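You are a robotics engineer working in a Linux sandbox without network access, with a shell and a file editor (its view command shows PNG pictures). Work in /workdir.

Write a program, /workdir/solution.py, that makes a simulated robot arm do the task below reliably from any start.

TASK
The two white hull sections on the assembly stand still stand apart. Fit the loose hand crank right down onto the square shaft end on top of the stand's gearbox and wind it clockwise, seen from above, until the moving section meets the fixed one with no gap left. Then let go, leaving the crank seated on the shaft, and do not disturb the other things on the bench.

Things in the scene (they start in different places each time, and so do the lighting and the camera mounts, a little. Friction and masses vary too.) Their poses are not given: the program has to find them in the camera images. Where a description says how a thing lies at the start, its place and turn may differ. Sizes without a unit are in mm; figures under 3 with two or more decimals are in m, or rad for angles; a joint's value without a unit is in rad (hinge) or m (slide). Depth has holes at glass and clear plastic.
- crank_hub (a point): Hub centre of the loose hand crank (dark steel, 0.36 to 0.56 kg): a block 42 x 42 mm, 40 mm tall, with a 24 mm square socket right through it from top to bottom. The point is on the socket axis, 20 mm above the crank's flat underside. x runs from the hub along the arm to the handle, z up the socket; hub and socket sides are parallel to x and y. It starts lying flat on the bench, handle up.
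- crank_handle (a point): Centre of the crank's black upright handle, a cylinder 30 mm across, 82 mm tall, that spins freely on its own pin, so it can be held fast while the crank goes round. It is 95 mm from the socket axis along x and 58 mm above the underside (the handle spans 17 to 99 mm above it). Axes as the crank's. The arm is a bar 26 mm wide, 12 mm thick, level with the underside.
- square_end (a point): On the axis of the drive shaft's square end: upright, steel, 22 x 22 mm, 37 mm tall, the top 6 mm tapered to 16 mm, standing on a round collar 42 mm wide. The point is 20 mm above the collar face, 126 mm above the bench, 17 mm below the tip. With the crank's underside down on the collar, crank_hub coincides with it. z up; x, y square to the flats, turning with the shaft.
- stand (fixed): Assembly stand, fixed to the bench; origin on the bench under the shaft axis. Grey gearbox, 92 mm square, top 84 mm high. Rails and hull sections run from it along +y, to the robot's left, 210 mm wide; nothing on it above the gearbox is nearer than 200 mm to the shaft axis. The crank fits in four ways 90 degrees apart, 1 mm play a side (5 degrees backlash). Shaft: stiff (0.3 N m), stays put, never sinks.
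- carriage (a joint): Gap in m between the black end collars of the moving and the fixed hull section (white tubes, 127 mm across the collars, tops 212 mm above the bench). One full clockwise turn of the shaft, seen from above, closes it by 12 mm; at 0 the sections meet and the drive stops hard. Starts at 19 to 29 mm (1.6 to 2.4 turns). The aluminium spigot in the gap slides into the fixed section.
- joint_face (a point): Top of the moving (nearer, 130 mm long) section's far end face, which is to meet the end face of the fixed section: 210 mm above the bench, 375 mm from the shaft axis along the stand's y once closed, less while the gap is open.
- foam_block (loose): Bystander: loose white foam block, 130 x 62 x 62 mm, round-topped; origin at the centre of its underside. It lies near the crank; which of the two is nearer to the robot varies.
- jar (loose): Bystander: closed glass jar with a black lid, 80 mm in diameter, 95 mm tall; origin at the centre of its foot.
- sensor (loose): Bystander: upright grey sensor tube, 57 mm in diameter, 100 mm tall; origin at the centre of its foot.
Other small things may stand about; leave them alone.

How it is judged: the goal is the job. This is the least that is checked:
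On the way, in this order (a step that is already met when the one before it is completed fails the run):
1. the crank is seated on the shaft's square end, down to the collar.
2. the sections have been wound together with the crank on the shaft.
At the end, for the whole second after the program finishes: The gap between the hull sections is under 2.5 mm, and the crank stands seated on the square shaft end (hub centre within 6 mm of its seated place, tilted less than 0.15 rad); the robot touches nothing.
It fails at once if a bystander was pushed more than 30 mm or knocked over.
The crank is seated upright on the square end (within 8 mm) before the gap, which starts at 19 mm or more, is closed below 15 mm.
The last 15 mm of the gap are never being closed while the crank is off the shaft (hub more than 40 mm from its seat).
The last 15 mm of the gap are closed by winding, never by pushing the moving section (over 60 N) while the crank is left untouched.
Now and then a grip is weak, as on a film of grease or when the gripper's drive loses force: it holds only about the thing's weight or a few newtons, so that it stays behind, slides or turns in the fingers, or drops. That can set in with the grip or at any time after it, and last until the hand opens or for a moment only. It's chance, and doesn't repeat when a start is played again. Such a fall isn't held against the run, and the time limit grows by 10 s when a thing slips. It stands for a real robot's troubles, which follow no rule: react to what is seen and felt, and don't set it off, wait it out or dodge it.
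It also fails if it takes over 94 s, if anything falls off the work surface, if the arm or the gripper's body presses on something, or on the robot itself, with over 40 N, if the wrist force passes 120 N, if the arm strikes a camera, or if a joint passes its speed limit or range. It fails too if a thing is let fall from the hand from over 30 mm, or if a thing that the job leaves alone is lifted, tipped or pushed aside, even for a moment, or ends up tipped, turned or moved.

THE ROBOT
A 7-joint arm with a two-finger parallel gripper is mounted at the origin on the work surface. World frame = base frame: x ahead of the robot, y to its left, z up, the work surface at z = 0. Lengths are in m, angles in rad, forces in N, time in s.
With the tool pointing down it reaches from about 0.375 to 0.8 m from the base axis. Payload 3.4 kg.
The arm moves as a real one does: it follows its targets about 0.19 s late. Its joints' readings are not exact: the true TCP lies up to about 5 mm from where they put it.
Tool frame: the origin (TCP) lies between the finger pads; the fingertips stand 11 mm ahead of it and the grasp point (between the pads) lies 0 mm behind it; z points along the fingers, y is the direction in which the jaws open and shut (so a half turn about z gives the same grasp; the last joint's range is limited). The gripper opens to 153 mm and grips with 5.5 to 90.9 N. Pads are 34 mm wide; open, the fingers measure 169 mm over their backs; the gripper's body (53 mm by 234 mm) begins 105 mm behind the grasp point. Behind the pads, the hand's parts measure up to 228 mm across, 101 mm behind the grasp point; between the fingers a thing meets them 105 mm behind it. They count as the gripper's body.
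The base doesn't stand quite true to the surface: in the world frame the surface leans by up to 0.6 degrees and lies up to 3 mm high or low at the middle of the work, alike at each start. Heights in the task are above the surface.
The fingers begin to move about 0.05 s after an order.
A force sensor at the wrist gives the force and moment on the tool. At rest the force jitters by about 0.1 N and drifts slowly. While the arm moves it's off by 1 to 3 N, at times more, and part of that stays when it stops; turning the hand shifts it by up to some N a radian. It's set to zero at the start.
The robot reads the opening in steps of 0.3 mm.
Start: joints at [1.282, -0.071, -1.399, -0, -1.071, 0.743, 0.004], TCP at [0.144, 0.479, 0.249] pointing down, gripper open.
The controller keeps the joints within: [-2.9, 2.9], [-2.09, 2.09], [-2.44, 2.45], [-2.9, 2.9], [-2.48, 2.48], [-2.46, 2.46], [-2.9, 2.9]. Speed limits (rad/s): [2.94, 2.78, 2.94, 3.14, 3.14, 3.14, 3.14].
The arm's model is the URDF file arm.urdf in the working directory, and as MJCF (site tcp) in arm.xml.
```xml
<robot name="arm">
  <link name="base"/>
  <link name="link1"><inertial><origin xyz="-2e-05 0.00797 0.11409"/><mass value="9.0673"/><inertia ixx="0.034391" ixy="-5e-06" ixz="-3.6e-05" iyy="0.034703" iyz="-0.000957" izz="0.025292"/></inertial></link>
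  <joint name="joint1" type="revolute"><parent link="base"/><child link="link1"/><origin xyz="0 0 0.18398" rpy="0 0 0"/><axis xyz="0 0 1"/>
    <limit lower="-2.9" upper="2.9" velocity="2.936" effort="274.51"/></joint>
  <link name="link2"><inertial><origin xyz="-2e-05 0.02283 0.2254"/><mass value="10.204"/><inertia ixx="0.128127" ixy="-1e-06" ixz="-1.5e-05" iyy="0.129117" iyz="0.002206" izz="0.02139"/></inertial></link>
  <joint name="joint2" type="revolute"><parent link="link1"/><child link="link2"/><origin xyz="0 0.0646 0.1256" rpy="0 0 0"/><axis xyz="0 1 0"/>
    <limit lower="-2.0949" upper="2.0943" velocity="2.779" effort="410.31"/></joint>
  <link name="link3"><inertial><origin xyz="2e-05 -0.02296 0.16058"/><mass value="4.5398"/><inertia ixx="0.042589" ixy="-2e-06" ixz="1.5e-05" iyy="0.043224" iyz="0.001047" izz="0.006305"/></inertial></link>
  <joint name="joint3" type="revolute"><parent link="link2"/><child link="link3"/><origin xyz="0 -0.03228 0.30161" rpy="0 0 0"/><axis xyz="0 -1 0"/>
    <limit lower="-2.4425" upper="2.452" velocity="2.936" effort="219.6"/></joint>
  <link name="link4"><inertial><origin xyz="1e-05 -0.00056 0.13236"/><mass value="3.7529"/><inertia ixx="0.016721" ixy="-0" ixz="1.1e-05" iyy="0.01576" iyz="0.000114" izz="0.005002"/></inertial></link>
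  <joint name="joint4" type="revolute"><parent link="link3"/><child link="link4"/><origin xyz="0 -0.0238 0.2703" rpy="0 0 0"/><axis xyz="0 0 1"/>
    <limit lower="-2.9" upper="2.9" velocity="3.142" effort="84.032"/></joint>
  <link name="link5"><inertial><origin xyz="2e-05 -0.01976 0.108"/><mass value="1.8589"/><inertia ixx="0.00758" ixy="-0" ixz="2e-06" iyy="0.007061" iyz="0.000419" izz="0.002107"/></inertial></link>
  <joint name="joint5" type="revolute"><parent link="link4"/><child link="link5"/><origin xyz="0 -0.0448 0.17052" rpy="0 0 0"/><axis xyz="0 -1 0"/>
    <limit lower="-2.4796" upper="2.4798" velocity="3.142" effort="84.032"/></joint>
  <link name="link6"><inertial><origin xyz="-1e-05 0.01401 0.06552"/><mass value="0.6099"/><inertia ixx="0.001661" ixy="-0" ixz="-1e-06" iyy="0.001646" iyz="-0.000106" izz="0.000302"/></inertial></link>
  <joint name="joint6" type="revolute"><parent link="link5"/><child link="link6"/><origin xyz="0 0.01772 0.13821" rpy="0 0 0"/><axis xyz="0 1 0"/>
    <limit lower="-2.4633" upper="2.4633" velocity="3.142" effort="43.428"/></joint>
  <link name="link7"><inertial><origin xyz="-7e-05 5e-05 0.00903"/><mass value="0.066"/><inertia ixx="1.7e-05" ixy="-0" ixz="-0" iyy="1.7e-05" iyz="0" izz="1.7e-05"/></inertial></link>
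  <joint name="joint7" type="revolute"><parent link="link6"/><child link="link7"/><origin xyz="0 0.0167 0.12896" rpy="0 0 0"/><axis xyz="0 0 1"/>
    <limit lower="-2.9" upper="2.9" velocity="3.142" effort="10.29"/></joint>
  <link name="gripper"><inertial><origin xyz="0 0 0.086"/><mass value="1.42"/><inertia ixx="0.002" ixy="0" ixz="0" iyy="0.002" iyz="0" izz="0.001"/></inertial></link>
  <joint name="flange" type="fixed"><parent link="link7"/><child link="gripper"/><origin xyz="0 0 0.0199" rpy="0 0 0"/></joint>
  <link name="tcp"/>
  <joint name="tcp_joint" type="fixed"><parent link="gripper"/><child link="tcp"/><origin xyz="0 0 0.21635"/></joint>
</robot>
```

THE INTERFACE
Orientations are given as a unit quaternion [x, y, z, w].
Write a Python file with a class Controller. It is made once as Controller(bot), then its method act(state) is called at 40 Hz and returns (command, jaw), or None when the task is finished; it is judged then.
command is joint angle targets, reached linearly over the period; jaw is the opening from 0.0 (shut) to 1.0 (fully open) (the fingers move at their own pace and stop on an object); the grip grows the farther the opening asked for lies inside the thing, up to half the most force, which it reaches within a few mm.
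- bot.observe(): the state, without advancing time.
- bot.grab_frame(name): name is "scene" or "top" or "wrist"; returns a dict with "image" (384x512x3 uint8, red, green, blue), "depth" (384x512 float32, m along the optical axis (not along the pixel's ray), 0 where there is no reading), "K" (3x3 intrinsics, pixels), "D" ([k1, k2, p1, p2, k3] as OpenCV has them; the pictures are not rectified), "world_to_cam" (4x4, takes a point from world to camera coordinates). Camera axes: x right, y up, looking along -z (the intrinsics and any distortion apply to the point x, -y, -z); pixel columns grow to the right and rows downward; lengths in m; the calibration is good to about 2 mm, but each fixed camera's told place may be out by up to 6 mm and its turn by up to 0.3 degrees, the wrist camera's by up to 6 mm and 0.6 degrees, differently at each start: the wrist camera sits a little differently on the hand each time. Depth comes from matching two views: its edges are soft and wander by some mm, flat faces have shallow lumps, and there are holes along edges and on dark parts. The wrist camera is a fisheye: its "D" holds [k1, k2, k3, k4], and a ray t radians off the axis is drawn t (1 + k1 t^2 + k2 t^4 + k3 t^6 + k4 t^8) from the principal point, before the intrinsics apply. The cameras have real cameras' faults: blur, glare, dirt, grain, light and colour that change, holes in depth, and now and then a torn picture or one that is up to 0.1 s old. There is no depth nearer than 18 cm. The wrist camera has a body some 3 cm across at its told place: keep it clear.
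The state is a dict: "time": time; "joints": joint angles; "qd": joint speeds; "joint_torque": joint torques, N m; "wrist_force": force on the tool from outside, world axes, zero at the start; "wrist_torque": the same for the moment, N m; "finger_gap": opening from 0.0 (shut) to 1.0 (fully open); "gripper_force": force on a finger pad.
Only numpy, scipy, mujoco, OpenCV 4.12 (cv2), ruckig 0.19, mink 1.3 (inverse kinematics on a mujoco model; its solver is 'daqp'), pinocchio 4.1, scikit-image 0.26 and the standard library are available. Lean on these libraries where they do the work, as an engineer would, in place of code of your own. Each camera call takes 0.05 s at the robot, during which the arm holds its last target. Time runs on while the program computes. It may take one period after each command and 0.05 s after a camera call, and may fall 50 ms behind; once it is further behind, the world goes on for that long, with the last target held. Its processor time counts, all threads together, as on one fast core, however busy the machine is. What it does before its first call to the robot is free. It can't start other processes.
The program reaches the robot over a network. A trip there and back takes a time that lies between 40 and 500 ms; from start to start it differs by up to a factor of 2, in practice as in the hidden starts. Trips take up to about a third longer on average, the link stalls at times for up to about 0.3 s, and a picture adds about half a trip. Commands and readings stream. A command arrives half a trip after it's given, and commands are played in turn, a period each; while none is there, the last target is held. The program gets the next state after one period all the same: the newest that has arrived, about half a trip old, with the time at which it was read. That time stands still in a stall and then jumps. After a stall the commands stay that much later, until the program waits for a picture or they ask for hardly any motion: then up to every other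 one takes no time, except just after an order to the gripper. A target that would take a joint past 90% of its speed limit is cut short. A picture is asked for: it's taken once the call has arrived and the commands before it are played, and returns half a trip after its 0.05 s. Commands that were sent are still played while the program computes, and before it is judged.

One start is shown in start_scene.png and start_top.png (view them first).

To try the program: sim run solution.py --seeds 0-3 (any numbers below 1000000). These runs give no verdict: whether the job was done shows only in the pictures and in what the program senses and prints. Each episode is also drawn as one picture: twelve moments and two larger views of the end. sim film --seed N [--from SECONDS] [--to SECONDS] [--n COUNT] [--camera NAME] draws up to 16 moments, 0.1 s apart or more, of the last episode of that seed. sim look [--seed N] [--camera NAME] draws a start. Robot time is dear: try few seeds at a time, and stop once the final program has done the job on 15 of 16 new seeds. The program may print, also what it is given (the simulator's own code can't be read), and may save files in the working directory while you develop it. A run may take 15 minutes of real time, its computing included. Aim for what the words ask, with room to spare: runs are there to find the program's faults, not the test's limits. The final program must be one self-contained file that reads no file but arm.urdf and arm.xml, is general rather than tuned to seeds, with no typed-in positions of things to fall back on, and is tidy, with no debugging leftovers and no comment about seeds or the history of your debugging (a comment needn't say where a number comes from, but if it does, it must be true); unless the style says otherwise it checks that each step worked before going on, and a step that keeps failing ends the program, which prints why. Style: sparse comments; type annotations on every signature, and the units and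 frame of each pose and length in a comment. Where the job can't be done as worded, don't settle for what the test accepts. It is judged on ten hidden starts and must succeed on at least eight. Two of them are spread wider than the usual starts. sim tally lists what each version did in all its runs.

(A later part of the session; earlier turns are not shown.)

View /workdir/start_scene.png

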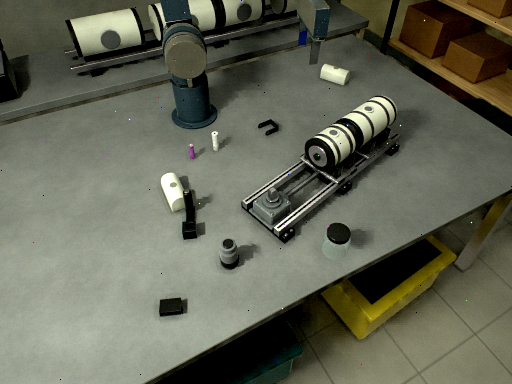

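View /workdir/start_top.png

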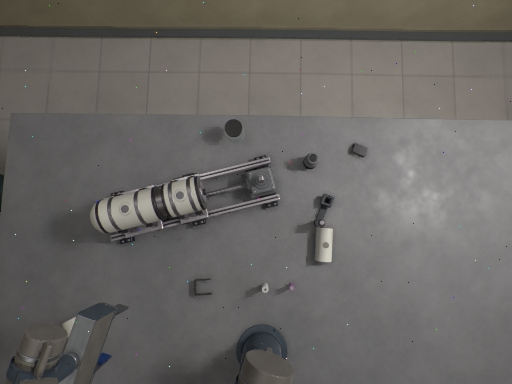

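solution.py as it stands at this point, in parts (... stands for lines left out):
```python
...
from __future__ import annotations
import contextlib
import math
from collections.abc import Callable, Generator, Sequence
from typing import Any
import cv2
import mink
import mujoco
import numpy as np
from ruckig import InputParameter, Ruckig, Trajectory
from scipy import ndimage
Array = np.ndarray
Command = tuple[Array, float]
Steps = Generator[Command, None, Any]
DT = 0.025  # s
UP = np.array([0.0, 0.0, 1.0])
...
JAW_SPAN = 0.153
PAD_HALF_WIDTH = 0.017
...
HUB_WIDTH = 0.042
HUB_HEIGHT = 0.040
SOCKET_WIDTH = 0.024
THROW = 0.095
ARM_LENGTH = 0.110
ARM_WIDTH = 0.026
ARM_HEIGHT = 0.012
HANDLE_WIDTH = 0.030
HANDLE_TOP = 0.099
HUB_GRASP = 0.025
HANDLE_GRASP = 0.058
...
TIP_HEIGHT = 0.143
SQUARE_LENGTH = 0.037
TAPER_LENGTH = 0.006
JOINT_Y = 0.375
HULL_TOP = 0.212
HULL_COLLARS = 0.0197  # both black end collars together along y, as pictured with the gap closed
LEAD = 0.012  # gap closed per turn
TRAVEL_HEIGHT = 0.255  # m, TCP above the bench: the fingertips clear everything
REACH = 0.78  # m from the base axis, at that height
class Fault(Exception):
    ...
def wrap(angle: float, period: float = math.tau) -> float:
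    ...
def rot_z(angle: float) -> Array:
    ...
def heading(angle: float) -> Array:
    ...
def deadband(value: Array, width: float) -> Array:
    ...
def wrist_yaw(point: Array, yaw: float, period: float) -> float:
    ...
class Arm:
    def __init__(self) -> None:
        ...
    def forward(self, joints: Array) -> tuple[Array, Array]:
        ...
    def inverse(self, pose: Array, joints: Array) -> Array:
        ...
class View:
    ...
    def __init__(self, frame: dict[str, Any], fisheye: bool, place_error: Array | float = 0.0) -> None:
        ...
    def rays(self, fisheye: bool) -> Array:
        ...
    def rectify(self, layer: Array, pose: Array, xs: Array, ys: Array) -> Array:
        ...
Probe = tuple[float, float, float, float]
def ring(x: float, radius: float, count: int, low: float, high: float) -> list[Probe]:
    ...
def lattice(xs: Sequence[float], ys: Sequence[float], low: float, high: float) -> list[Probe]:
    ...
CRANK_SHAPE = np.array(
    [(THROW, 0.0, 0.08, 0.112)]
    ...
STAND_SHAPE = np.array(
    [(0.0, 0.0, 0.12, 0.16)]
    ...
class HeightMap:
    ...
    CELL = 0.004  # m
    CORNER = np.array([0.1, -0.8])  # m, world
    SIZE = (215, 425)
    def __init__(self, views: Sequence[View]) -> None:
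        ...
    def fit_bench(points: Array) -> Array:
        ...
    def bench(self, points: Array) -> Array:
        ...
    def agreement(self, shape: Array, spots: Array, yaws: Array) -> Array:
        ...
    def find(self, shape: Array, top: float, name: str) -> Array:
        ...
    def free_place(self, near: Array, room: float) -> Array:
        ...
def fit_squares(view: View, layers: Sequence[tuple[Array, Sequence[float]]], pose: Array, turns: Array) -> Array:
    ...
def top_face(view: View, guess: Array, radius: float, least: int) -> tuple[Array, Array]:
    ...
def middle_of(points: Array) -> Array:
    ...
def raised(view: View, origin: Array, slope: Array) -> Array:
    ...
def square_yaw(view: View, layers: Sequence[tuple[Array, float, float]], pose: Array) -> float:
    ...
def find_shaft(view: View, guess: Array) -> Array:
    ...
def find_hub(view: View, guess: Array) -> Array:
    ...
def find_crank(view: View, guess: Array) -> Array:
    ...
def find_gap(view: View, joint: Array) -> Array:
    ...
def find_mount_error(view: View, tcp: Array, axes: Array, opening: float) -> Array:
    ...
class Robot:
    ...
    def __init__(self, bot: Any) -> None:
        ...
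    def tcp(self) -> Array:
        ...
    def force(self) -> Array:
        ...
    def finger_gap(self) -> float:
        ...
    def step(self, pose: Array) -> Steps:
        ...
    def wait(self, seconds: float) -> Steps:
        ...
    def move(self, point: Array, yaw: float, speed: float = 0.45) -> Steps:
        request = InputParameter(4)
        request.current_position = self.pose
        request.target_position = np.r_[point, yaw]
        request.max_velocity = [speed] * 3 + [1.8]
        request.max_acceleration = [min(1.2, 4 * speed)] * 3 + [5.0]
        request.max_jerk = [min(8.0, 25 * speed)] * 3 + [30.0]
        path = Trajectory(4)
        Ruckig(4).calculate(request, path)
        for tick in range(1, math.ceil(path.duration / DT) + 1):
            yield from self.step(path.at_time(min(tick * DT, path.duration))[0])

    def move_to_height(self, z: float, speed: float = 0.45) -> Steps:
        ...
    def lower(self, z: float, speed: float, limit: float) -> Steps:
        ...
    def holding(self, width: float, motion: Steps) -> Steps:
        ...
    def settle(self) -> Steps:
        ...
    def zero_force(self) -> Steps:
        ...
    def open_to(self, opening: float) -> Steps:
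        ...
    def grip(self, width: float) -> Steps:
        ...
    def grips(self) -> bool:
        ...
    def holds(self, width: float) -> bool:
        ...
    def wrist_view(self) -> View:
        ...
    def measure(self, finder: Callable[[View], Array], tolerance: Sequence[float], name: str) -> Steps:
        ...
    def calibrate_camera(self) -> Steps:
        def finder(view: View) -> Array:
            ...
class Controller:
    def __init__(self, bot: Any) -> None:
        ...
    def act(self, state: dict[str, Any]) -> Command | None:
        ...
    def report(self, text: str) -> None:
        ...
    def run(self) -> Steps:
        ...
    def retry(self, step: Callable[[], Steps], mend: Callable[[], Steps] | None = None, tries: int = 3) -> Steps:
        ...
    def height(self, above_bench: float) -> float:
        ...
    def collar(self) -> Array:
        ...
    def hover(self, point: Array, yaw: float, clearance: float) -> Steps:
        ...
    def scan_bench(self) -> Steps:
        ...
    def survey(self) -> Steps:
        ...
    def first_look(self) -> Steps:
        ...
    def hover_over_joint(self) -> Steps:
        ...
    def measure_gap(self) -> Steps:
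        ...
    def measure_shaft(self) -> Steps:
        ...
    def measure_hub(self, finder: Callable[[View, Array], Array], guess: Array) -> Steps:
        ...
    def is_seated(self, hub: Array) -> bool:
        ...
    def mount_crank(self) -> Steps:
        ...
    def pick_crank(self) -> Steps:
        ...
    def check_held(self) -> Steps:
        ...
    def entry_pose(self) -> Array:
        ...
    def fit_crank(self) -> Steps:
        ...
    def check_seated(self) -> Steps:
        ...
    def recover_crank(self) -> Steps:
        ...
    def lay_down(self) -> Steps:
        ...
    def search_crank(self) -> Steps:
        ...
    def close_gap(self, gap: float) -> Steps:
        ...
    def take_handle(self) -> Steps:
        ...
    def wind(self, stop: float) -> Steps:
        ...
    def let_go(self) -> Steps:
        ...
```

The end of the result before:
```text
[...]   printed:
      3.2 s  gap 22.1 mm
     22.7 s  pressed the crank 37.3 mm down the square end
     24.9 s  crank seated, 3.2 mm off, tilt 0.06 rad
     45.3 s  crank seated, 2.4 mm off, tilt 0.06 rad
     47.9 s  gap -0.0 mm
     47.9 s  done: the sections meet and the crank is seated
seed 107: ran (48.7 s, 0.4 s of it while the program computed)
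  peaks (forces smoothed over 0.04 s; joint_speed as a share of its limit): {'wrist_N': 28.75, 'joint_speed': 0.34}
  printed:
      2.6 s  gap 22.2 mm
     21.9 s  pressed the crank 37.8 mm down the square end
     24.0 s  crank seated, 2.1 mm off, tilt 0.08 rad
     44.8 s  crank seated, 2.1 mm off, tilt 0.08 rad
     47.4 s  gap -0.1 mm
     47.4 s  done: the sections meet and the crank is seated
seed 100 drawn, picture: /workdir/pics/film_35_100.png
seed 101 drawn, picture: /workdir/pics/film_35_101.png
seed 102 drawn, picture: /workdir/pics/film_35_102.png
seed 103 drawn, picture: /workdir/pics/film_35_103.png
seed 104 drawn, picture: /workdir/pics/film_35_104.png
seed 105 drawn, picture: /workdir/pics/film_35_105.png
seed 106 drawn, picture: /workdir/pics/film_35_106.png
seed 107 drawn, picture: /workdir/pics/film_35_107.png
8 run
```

```bash
cd /workdir; python - <<'E'
import pickle,glob,numpy as np
lim=np.array([2.94,2.78,2.94,3.14,3.14,3.14,3.14])
for fn in sorted(glob.glob('data/run_*.pkl')):
    log,_,_=pickle.load(open(fn,'rb'));V=np.abs([l[1]['qd'] for l in log])/lim;k=V.max(1).argmax();print(V.max(0).round(2),log[k][0])
E
sim film --seed 101 --from 13 --to 31 --n 16 --camera scene
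```

View /workdir/pics/film_35_101.png

```text
[0.31 0.2  0.17 0.01 0.12 0.16 0.28] retry/first_look/measure_gap/hover/move/step
[0.34 0.29 0.29 0.01 0.17 0.18 0.69] retry/mount_crank/pick_crank/move/step
[0.35 0.25 0.22 0.01 0.15 0.16 0.41] retry/mount_crank/pick_crank/move/step
[0.31 0.25 0.22 0.01 0.15 0.19 0.4 ] retry/mount_crank/fit_crank/holding
[0.3  0.29 0.27 0.01 0.17 0.17 0.39] measure_gap/hover/move/step
[0.35 0.31 0.27 0.01 0.12 0.17 0.62] retry/mount_crank/pick_crank/move/step
[0.39 0.22 0.19 0.02 0.11 0.19 0.48] pick_crank/move/step
[0.42 0.23 0.21 0.01 0.13 0.19 0.5 ] retry/mount_crank/pick_crank/move/step
[0.29 0.27 0.29 0.01 0.15 0.17 0.66] retry/mount_crank/fit_crank/holding
[0.37 0.33 0.3  0.   0.2  0.18 0.4 ] retry/first_look/measure_gap/hover_over_joint/hover/move/step
[0.33 0.34 0.39 0.01 0.15 0.19 0.64] retry/mount_crank/pick_crank/move/step
[0.29 0.32 0.27 0.01 0.18 0.18 0.47] retry/mount_crank/pick_crank/move/step
picture: /workdir/pics/part_3_101.png
```

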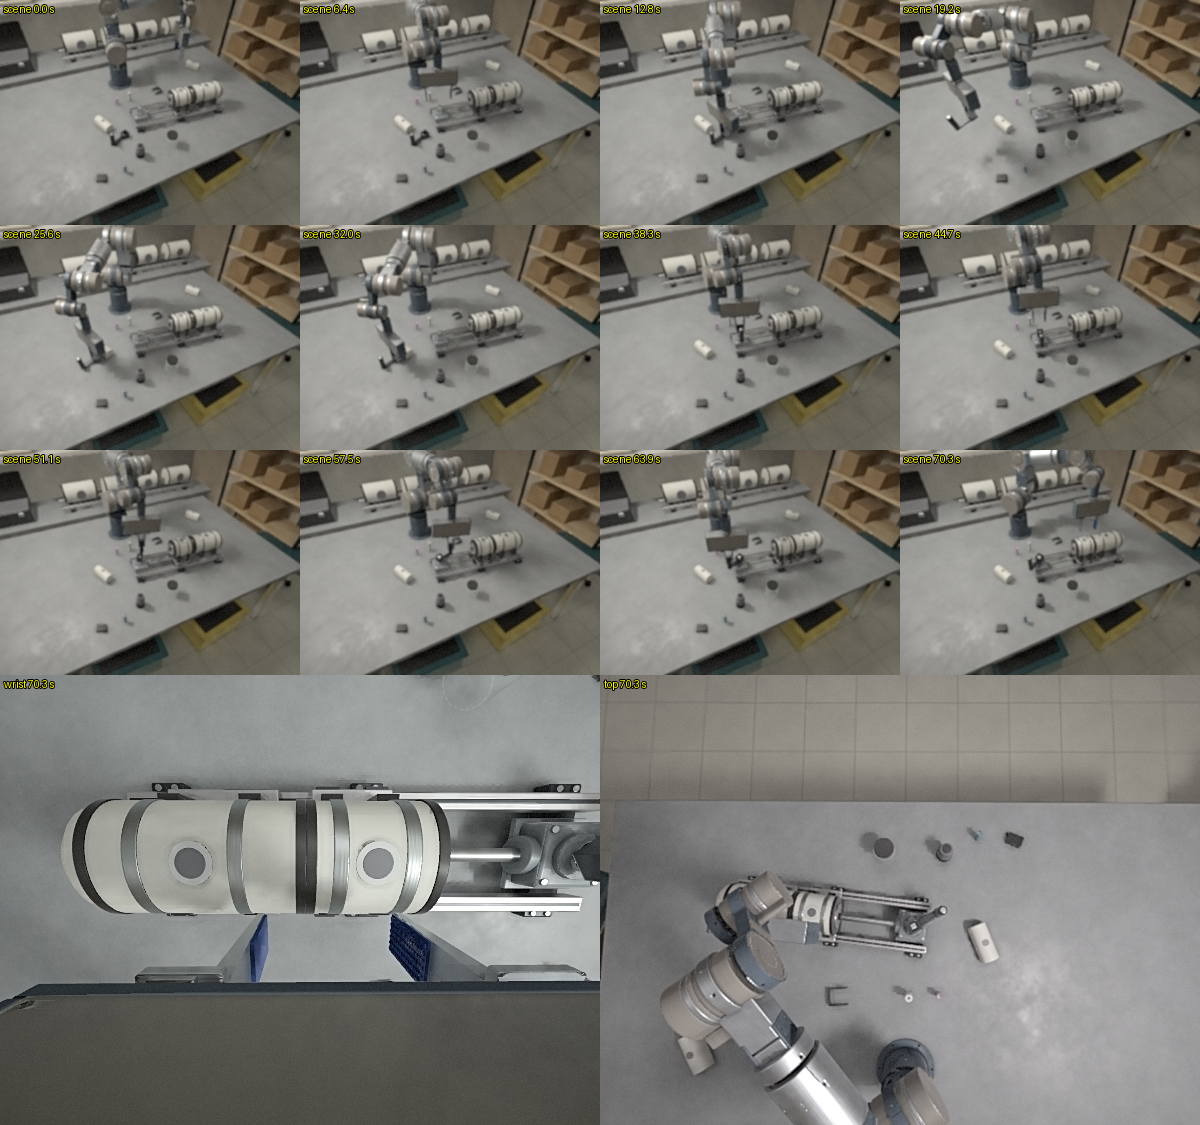

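```bash
cd /workdir; sed -i 's/request.max_velocity = \[speed\] \* 3 + \[1.8\]/request.max_velocity = [speed] * 3 + [1.3]/' solution.py; grep -n "max_velocity" solution.py; sim run solution.py --seeds 200-207 | grep -v drawn
```

```text
432:        request.max_velocity = [speed] * 3 + [1.3]
seed 200: ran (48.78 s, 0.62 s of it while the program computed)
  peaks (forces smoothed over 0.04 s; joint_speed as a share of its limit): {'wrist_N': 28.06, 'joint_speed': 0.43}
  printed:
      3.3 s  gap 21.0 mm
     22.7 s  pressed the crank 37.2 mm down the square end
     24.8 s  crank seated, 3.0 mm off, tilt 0.07 rad
     44.9 s  crank seated, 2.8 mm off, tilt 0.06 rad
     47.5 s  gap -0.0 mm
     47.5 s  done: the sections meet and the crank is seated
seed 201: ran (50.06 s, 0.55 s of it while the program computed)
  peaks (forces smoothed over 0.04 s; joint_speed as a share of its limit): {'wrist_N': 27.64, 'joint_speed': 0.39}
  printed:
      3.1 s  gap 24.7 mm
     22.5 s  pressed the crank 36.7 mm down the square end
     24.7 s  crank seated, 2.6 mm off, tilt 0.06 rad
     46.3 s  crank seated, 2.5 mm off, tilt 0.07 rad
     48.7 s  gap -0.1 mm
     48.7 s  done: the sections meet and the crank is seated
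seed 202: ran (51.56 s, 0.48 s of it while the program computed)
  peaks (forces smoothed over 0.04 s; joint_speed as a share of its limit): {'wrist_N': 30.19, 'joint_speed': 0.35}
  printed:
      3.0 s  gap 28.1 mm
     21.8 s  pressed the crank 37.8 mm down the square end
     23.9 s  crank seated, 1.8 mm off, tilt 0.08 rad
     47.6 s  crank seated, 2.2 mm off, tilt 0.07 rad
     50.2 s  gap 0.1 mm
     50.2 s  done: the sections meet and the crank is seated
seed 203: ran (57.16 s, 0.66 s of it while the program computed)
  peaks (forces smoothed over 0.04 s; joint_speed as a share of its limit): {'wrist_N': 33.65, 'joint_speed': 0.29}
  printed:
      3.3 s  gap 22.3 mm
     13.8 s  trying again: the crank has slipped in the fingers
     31.0 s  pressed the crank 37.2 mm down the square end
     33.2 s  crank seated, 1.5 mm off, tilt 0.08 rad
     53.2 s  crank seated, 1.7 mm off, tilt 0.08 rad
     55.8 s  gap -0.0 mm
     55.8 s  done: the sections meet and the crank is seated
seed 204: ran (54.31 s, 0.27 s of it while the program computed)
  peaks (forces smoothed over 0.04 s; joint_speed as a share of its limit): {'wrist_N': 30.17, 'joint_speed': 0.46}
  printed:
      2.9 s  gap 27.0 mm
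     24.8 s  pressed the crank 37.0 mm down the square end
     27.0 s  crank seated, 2.8 mm off, tilt 0.08 rad
     50.3 s  crank seated, 2.8 mm off, tilt 0.06 rad
     53.0 s  gap -0.0 mm
     53.0 s  done: the sections meet and the crank is seated
seed 205: ran (46.56 s, 0.38 s of it while the program computed)
  peaks (forces smoothed over 0.04 s; joint_speed as a share of its limit): {'wrist_N': 25.64, 'joint_speed': 0.36}
  printed:
      3.0 s  gap 20.4 mm
     20.9 s  pressed the crank 37.2 mm down the square end
     22.9 s  crank seated, 1.6 mm off, tilt 0.07 rad
     42.5 s  crank seated, 2.6 mm off, tilt 0.06 rad
     45.2 s  gap -0.3 mm
     45.2 s  done: the sections meet and the crank is seated
seed 206: ran (46.78 s, 0.59 s of it while the program computed)
  peaks (forces smoothed over 0.04 s; joint_speed as a share of its limit): {'wrist_N': 25.15, 'joint_speed': 0.32}
  printed:
      3.3 s  gap 19.1 mm
     22.1 s  pressed the crank 37.4 mm down the square end
     24.1 s  crank seated, 2.2 mm off, tilt 0.07 rad
     42.9 s  crank seated, 2.8 mm off, tilt 0.07 rad
     45.5 s  gap -0.1 mm
     45.5 s  done: the sections meet and the crank is seated
seed 207: ran (52.03 s, 0.32 s of it while the program computed)
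  peaks (forces smoothed over 0.04 s; joint_speed as a share of its limit): {'wrist_N': 31.79, 'joint_speed': 0.47}
  printed:
      3.0 s  gap 27.9 mm
     22.7 s  pressed the crank 36.6 mm down the square end
     24.9 s  crank seated, 2.8 mm off, tilt 0.06 rad
     48.1 s  crank seated, 1.6 mm off, tilt 0.08 rad
     50.7 s  gap -0.2 mm
     50.7 s  done: the sections meet and the crank is seated
8 run
```

```bash
cd /workdir; sim run solution.py --seeds 208-215 | grep -v drawn; ls pics | grep _2[01]
```

```text
seed 208: ran (51.03 s, 0.58 s of it while the program computed)
  peaks (forces smoothed over 0.04 s; joint_speed as a share of its limit): {'wrist_N': 29.65, 'joint_speed': 0.32}
  printed:
      3.0 s  gap 22.6 mm
     23.5 s  pressed the crank 37.2 mm down the square end
     25.7 s  crank seated, 2.2 mm off, tilt 0.07 rad
     47.0 s  crank seated, 2.5 mm off, tilt 0.07 rad
     49.7 s  gap 0.1 mm
     49.7 s  done: the sections meet and the crank is seated
seed 209: ran (49.74 s, 0.47 s of it while the program computed)
  peaks (forces smoothed over 0.04 s; joint_speed as a share of its limit): {'wrist_N': 28.57, 'joint_speed': 0.4}
  printed:
      3.3 s  gap 23.8 mm
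     22.5 s  pressed the crank 37.1 mm down the square end
     24.8 s  crank seated, 1.5 mm off, tilt 0.08 rad
     45.7 s  crank seated, 1.5 mm off, tilt 0.08 rad
     48.4 s  gap -0.1 mm
     48.4 s  done: the sections meet and the crank is seated
seed 210: ran (48.93 s, 0.39 s of it while the program computed)
  peaks (forces smoothed over 0.04 s; joint_speed as a share of its limit): {'wrist_N': 26.87, 'joint_speed': 0.47}
  printed:
      2.9 s  gap 28.1 mm
     21.1 s  pressed the crank 37.1 mm down the square end
     23.2 s  crank seated, 2.8 mm off, tilt 0.06 rad
     45.4 s  crank seated, 1.9 mm off, tilt 0.08 rad
     47.6 s  gap 0.1 mm
     47.6 s  done: the sections meet and the crank is seated
seed 211: ran (48.64 s, 0.33 s of it while the program computed)
  peaks (forces smoothed over 0.04 s; joint_speed as a share of its limit): {'wrist_N': 31.97, 'joint_speed': 0.35}
  printed:
      2.5 s  gap 19.3 mm
     22.9 s  pressed the crank 36.8 mm down the square end
     25.1 s  crank seated, 2.8 mm off, tilt 0.07 rad
     44.8 s  crank seated, 2.2 mm off, tilt 0.08 rad
     47.3 s  gap -0.1 mm
     47.3 s  done: the sections meet and the crank is seated
seed 212: ran (47.75 s, 0.32 s of it while the program computed)
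  peaks (forces smoothed over 0.04 s; joint_speed as a share of its limit): {'wrist_N': 27.21, 'joint_speed': 0.42}
  printed:
      2.4 s  gap 21.3 mm
     22.3 s  pressed the crank 36.8 mm down the square end
     24.4 s  crank seated, 2.4 mm off, tilt 0.07 rad
     44.1 s  crank seated, 2.4 mm off, tilt 0.07 rad
     46.4 s  gap -0.1 mm
     46.4 s  done: the sections meet and the crank is seated
seed 213: ran (48.27 s, 0.53 s of it while the program computed)
  peaks (forces smoothed over 0.04 s; joint_speed as a share of its limit): {'wrist_N': 30.06, 'joint_speed': 0.3}
  printed:
      3.0 s  gap 19.7 mm
     22.3 s  pressed the crank 37.6 mm down the square end
     24.4 s  crank seated, 2.7 mm off, tilt 0.06 rad
     44.3 s  crank seated, 2.5 mm off, tilt 0.08 rad
     47.0 s  gap -0.2 mm
     47.0 s  done: the sections meet and the crank is seated
seed 214: ran (66.93 s, 0.68 s of it while the program computed)
  peaks (forces smoothed over 0.04 s; joint_speed as a share of its limit): {'wrist_N': 26.05, 'joint_speed': 0.41}
  printed:
      2.6 s  gap 24.1 mm
     13.1 s  trying again: the crank has slipped in the fingers
     21.4 s  trying again: the crank has slipped in the fingers
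     38.4 s  pressed the crank 36.7 mm down the square end
     40.5 s  crank seated, 2.3 mm off, tilt 0.07 rad
     63.2 s  crank seated, 2.7 mm off, tilt 0.07 rad
     65.6 s  gap -0.8 mm
     65.6 s  done: the sections meet and the crank is seated
seed 215: ran (48.8 s, 0.47 s of it while the program computed)
  peaks (forces smoothed over 0.04 s; joint_speed as a share of its limit): {'wrist_N': 29.42, 'joint_speed': 0.43}
  printed:
      2.6 s  gap 22.4 mm
     22.3 s  pressed the crank 36.9 mm down the square end
     24.4 s  crank seated, 2.5 mm off, tilt 0.07 rad
     45.0 s  crank seated, 2.4 mm off, tilt 0.07 rad
     47.5 s  gap 0.1 mm
     47.5 s  done: the sections meet and the crank is seated
8 run
film_43_200.png
film_43_201.png
film_43_202.png
film_43_203.png
film_43_204.png
film_43_205.png
film_43_206.png
film_43_207.png
film_51_208.png
film_51_209.png
film_51_210.png
film_51_211.png
film_51_212.png
film_51_213.png
film_51_214.png
film_51_215.png
```

```bash
cd /workdir; for s in $(seq 200 215); do p=$(sim look --seed $s --camera top | awk '{print $2}'); cp $p data/look$s.png; done; python - <<'E'
import cv2,glob,numpy as np
T=[];W=[]
for s in range(200,216):
    f=cv2.imread(glob.glob(f'pics/film_*_{s}.png')[0]);e=f[675:,600:];a=cv2.resize(cv2.imread(f'data/look{s}.png'),e.shape[1::-1])
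    g=[cv2.cvtColor(x,6).astype('f4')[120:370,170:470] for x in(a,e)];g=[np.clip(x/np.median(x)*120,0,255).astype('u1') for x in g]
    t=cv2.resize(np.dstack([g[1],g[1],g[0]]),None,fx=1.3,fy=1.3);w=cv2.resize(f[675+95:675+245,260:350],(90,150));t[-150:,:90]=w
    cv2.putText(t,str(s),(5,18),0,.6,(0,255,255),2);T.append(t)
cv2.imwrite('m.png',np.vstack([np.hstack(T[i:i+4]) for i in range(0,16,4)]))
E
sim tally; grep -n -i "seed\|DBG\|pickle" solution.py; wc -l solution.py
```

View /workdir/m.png

```text
version 1, grab.py: 12 runs, on seeds 0-11; peak wrist force 0 N, highest fall 0 mm, largest shift of a thing to be left alone 0 mm
version 2, e1.py: 3 runs, on seeds 1-3; peak wrist force 23 N, highest fall 0 mm, largest shift of a thing to be left alone 0 mm
version 3, dev.py: 2 runs, on seeds 1-2; peak wrist force 30 N, highest fall 0 mm, largest shift of a thing to be left alone 0 mm
version 4, dev.py: 6 runs, on seeds 3-8; peak wrist force 31 N, highest fall 0 mm, largest shift of a thing to be left alone 3 mm
version 5, iA.py: 1 runs, on seeds 9; peak wrist force 28 N, highest fall 0 mm, largest shift of a thing to be left alone 0 mm
version 6, iB.py: 1 runs, on seeds 10; peak wrist force 28 N, highest fall 133 mm, largest shift of a thing to be left alone 0 mm
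version 7, iC.py: 1 runs, on seeds 11; peak wrist force 33 N, highest fall 0 mm, largest shift of a thing to be left alone 0 mm
version 8, iD.py: 1 runs, on seeds 12; peak wrist force 31 N, highest fall 0 mm, largest shift of a thing to be left alone 0 mm
version 9, solution.py: 8 runs, on seeds 100-107; peak wrist force 29 N, highest fall 0 mm, largest shift of a thing to be left alone 1 mm
version 10, solution.py as it stands: 16 runs, on seeds 200-215; peak wrist force 34 N, highest fall 0 mm, largest shift of a thing to be left alone 0 mm
825 solution.py
```

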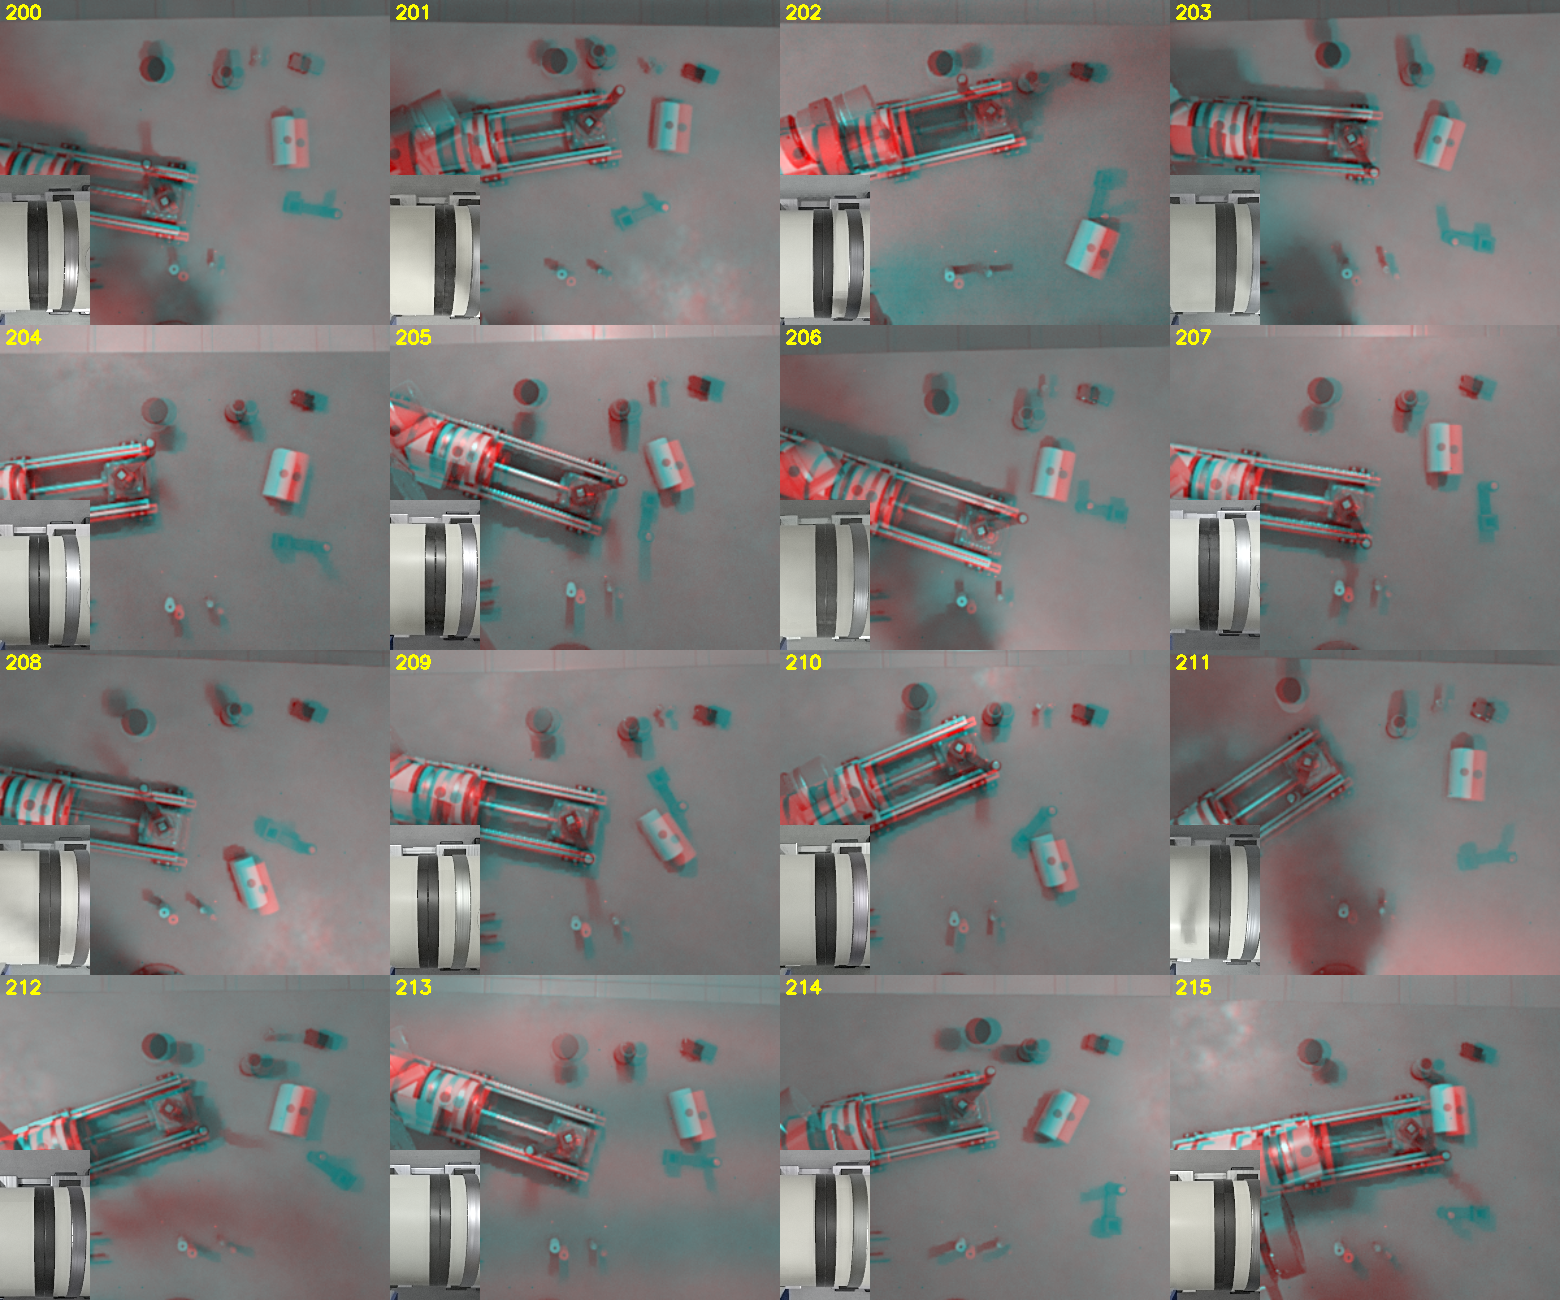

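```bash
cd /workdir; cat > t13.py <<'E'
from solution import *
import pickle,glob
np.set_printoptions(precision=1,suppress=True,linewidth=220)
A=Arm();tiles=[]
for seed,fn in zip(range(3,9),'1209612769 1209352875 1211319775 1209370899 596502844 2244935539'.split()):
    log,fr,info=pickle.load(open(f'data/run_{fn}.pkl','rb'));hub=None;row=[]
    for tag,n,f,s in fr:
        if n!='wrist':continue
        tcp,R=A.forward(s['joints']);V=View(f,True,R@info['mount'])
        if hub is None and tag.endswith('pick_crank/measure_hub'):
            hub=find_crank(V,np.r_[tcp-.08*UP,0]);row.append(f['image'])
        if hub is not None and 'check_held' in tag and len(row)<3 and (len(row)==1 or tcp[2]>.1): row.append(f['image'])
    top=[View(f,False) for t,n,f,s in fr if n=='top'][0]
    P=top.points;m=(top.grey>np.median(top.grey[150:300,200:400])*1.25)&(P[...,2]>.03)&(P[...,2]<.075)&(P[...,1]<info['shaft'][1]-.075)
    L=(P[m]-hub[:3])@rot_z(hub[3]);L=L[np.linalg.norm(L[:,:2],axis=1)<.25]
    d=np.hypot(np.maximum(abs(L[:,0])-.017,0),np.maximum(abs(L[:,1])-.036,0));h=np.hypot(L[:,0]-.095,L[:,1])-.015
    print(seed,'finger',np.sort(d)[3]*1e3,'handle',np.sort(h)[3]*1e3)
    tiles.append(np.vstack([cv2.resize(x[:300,:,::-1],None,fx=.6,fy=.6) for x in row]))
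cv2.imwrite('m.png',np.hstack(tiles))
E
python t13.py;  for s in $(seq 100 107); do p=$(sim look --seed $s --camera top | awk '{print $2}'); cp $p data/look$s.png; done; python -c "
import cv2,numpy as np
T=[cv2.resize(cv2.imread(f'data/look{s}.png')[120:300,220:400],None,fx=2.4,fy=2.4,interpolation=2) for s in range(100,108)]
cv2.imwrite('m0.png',np.vstack([np.hstack(T[:4]),np.hstack(T[4:])]))"
```

View /workdir/m.png

View /workdir/m0.png

```text
3 finger 102.91461209513129 handle 139.90937297416477
4 finger 98.44587476815641 handle 15.965308545811112
5 finger 85.25028910999656 handle 120.46499743371807
6 finger 98.92953927994489 handle 68.14541721846949
7 finger 110.93035034898824 handle 49.08075321004221
8 finger 130.13873722820713 handle 46.66391740753847
```

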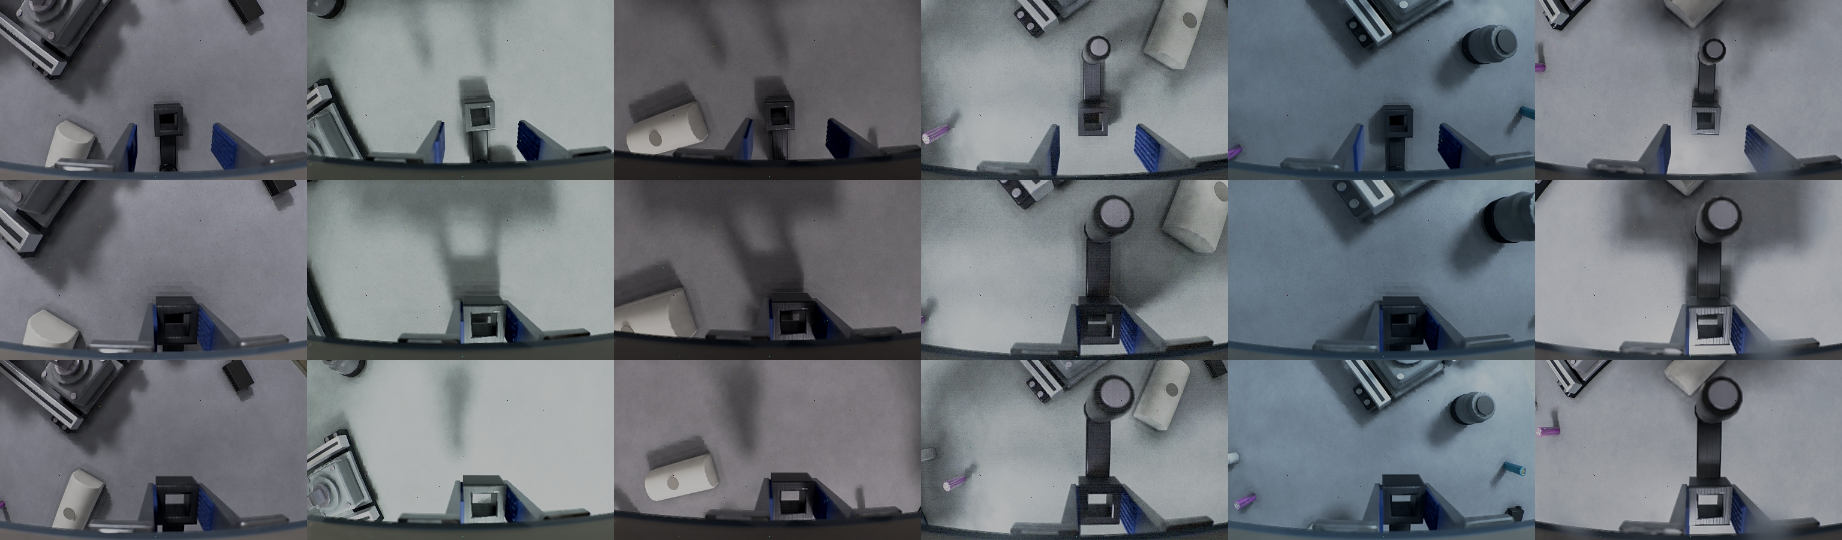

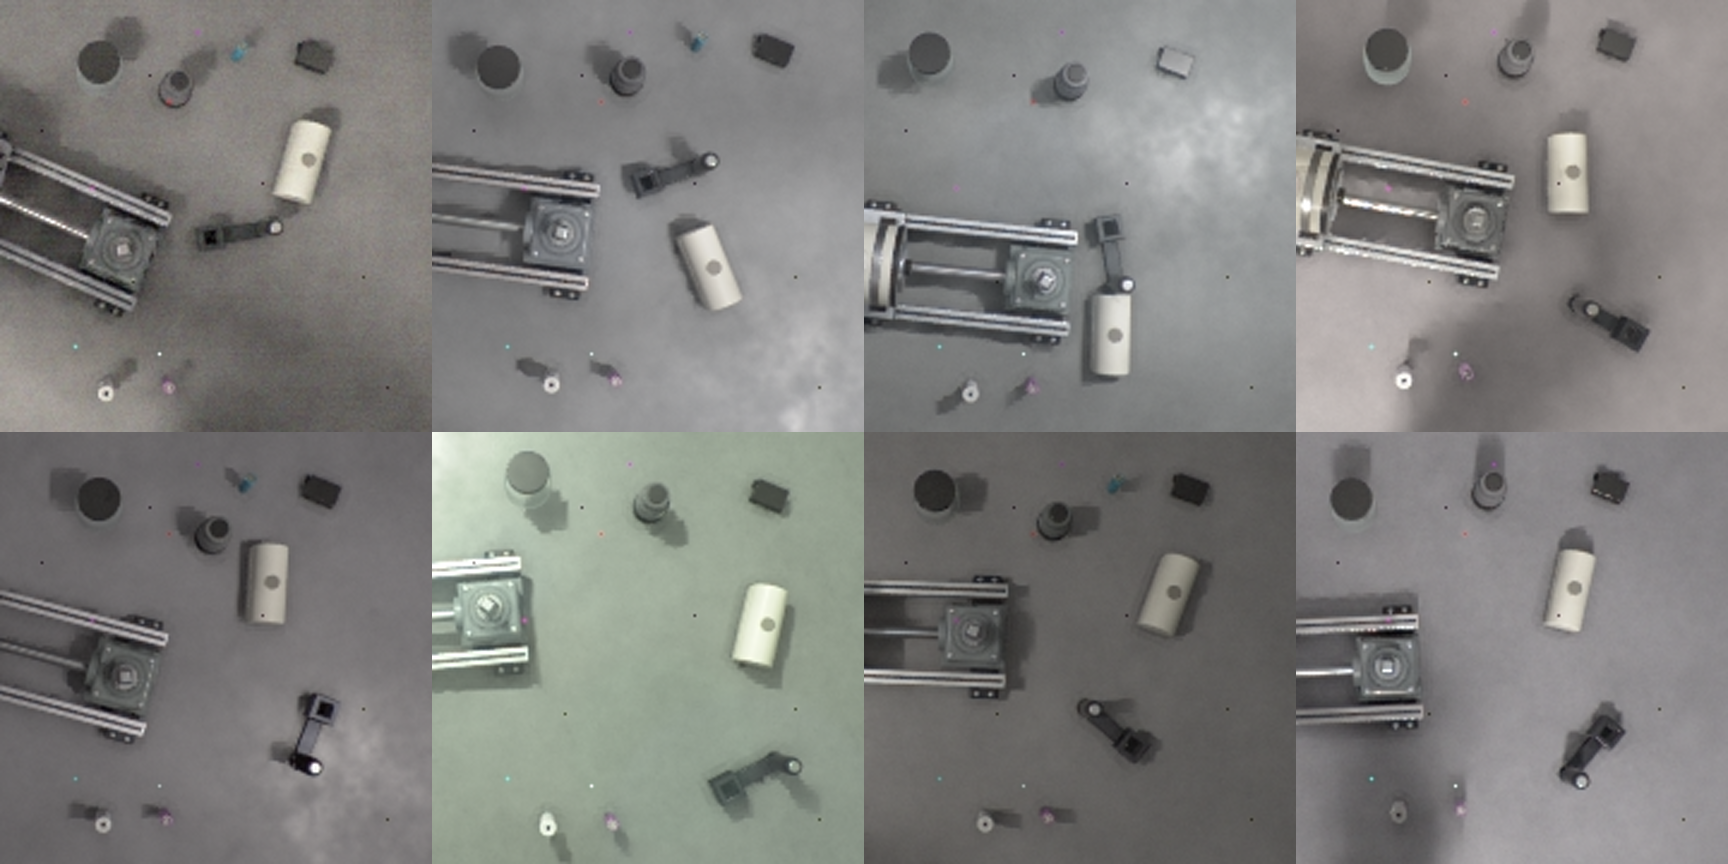

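```bash
cd /workdir; rm -rf data __pycache__ m.png m0.png m1.png m2.png t[0-9]*.py i[A-D].py *_tail.py core.py dev.py e1.py grab.py lg.py v.py; ls; sim tally | tail -1
```

```text
arm.urdf
arm.xml
pics
solution.py
start_scene.png
start_top.png
version 10, solution.py as it stands: 16 runs, on seeds 200-215; peak wrist force 34 N, highest fall 0 mm, largest shift of a thing to be left alone 0 mm
```

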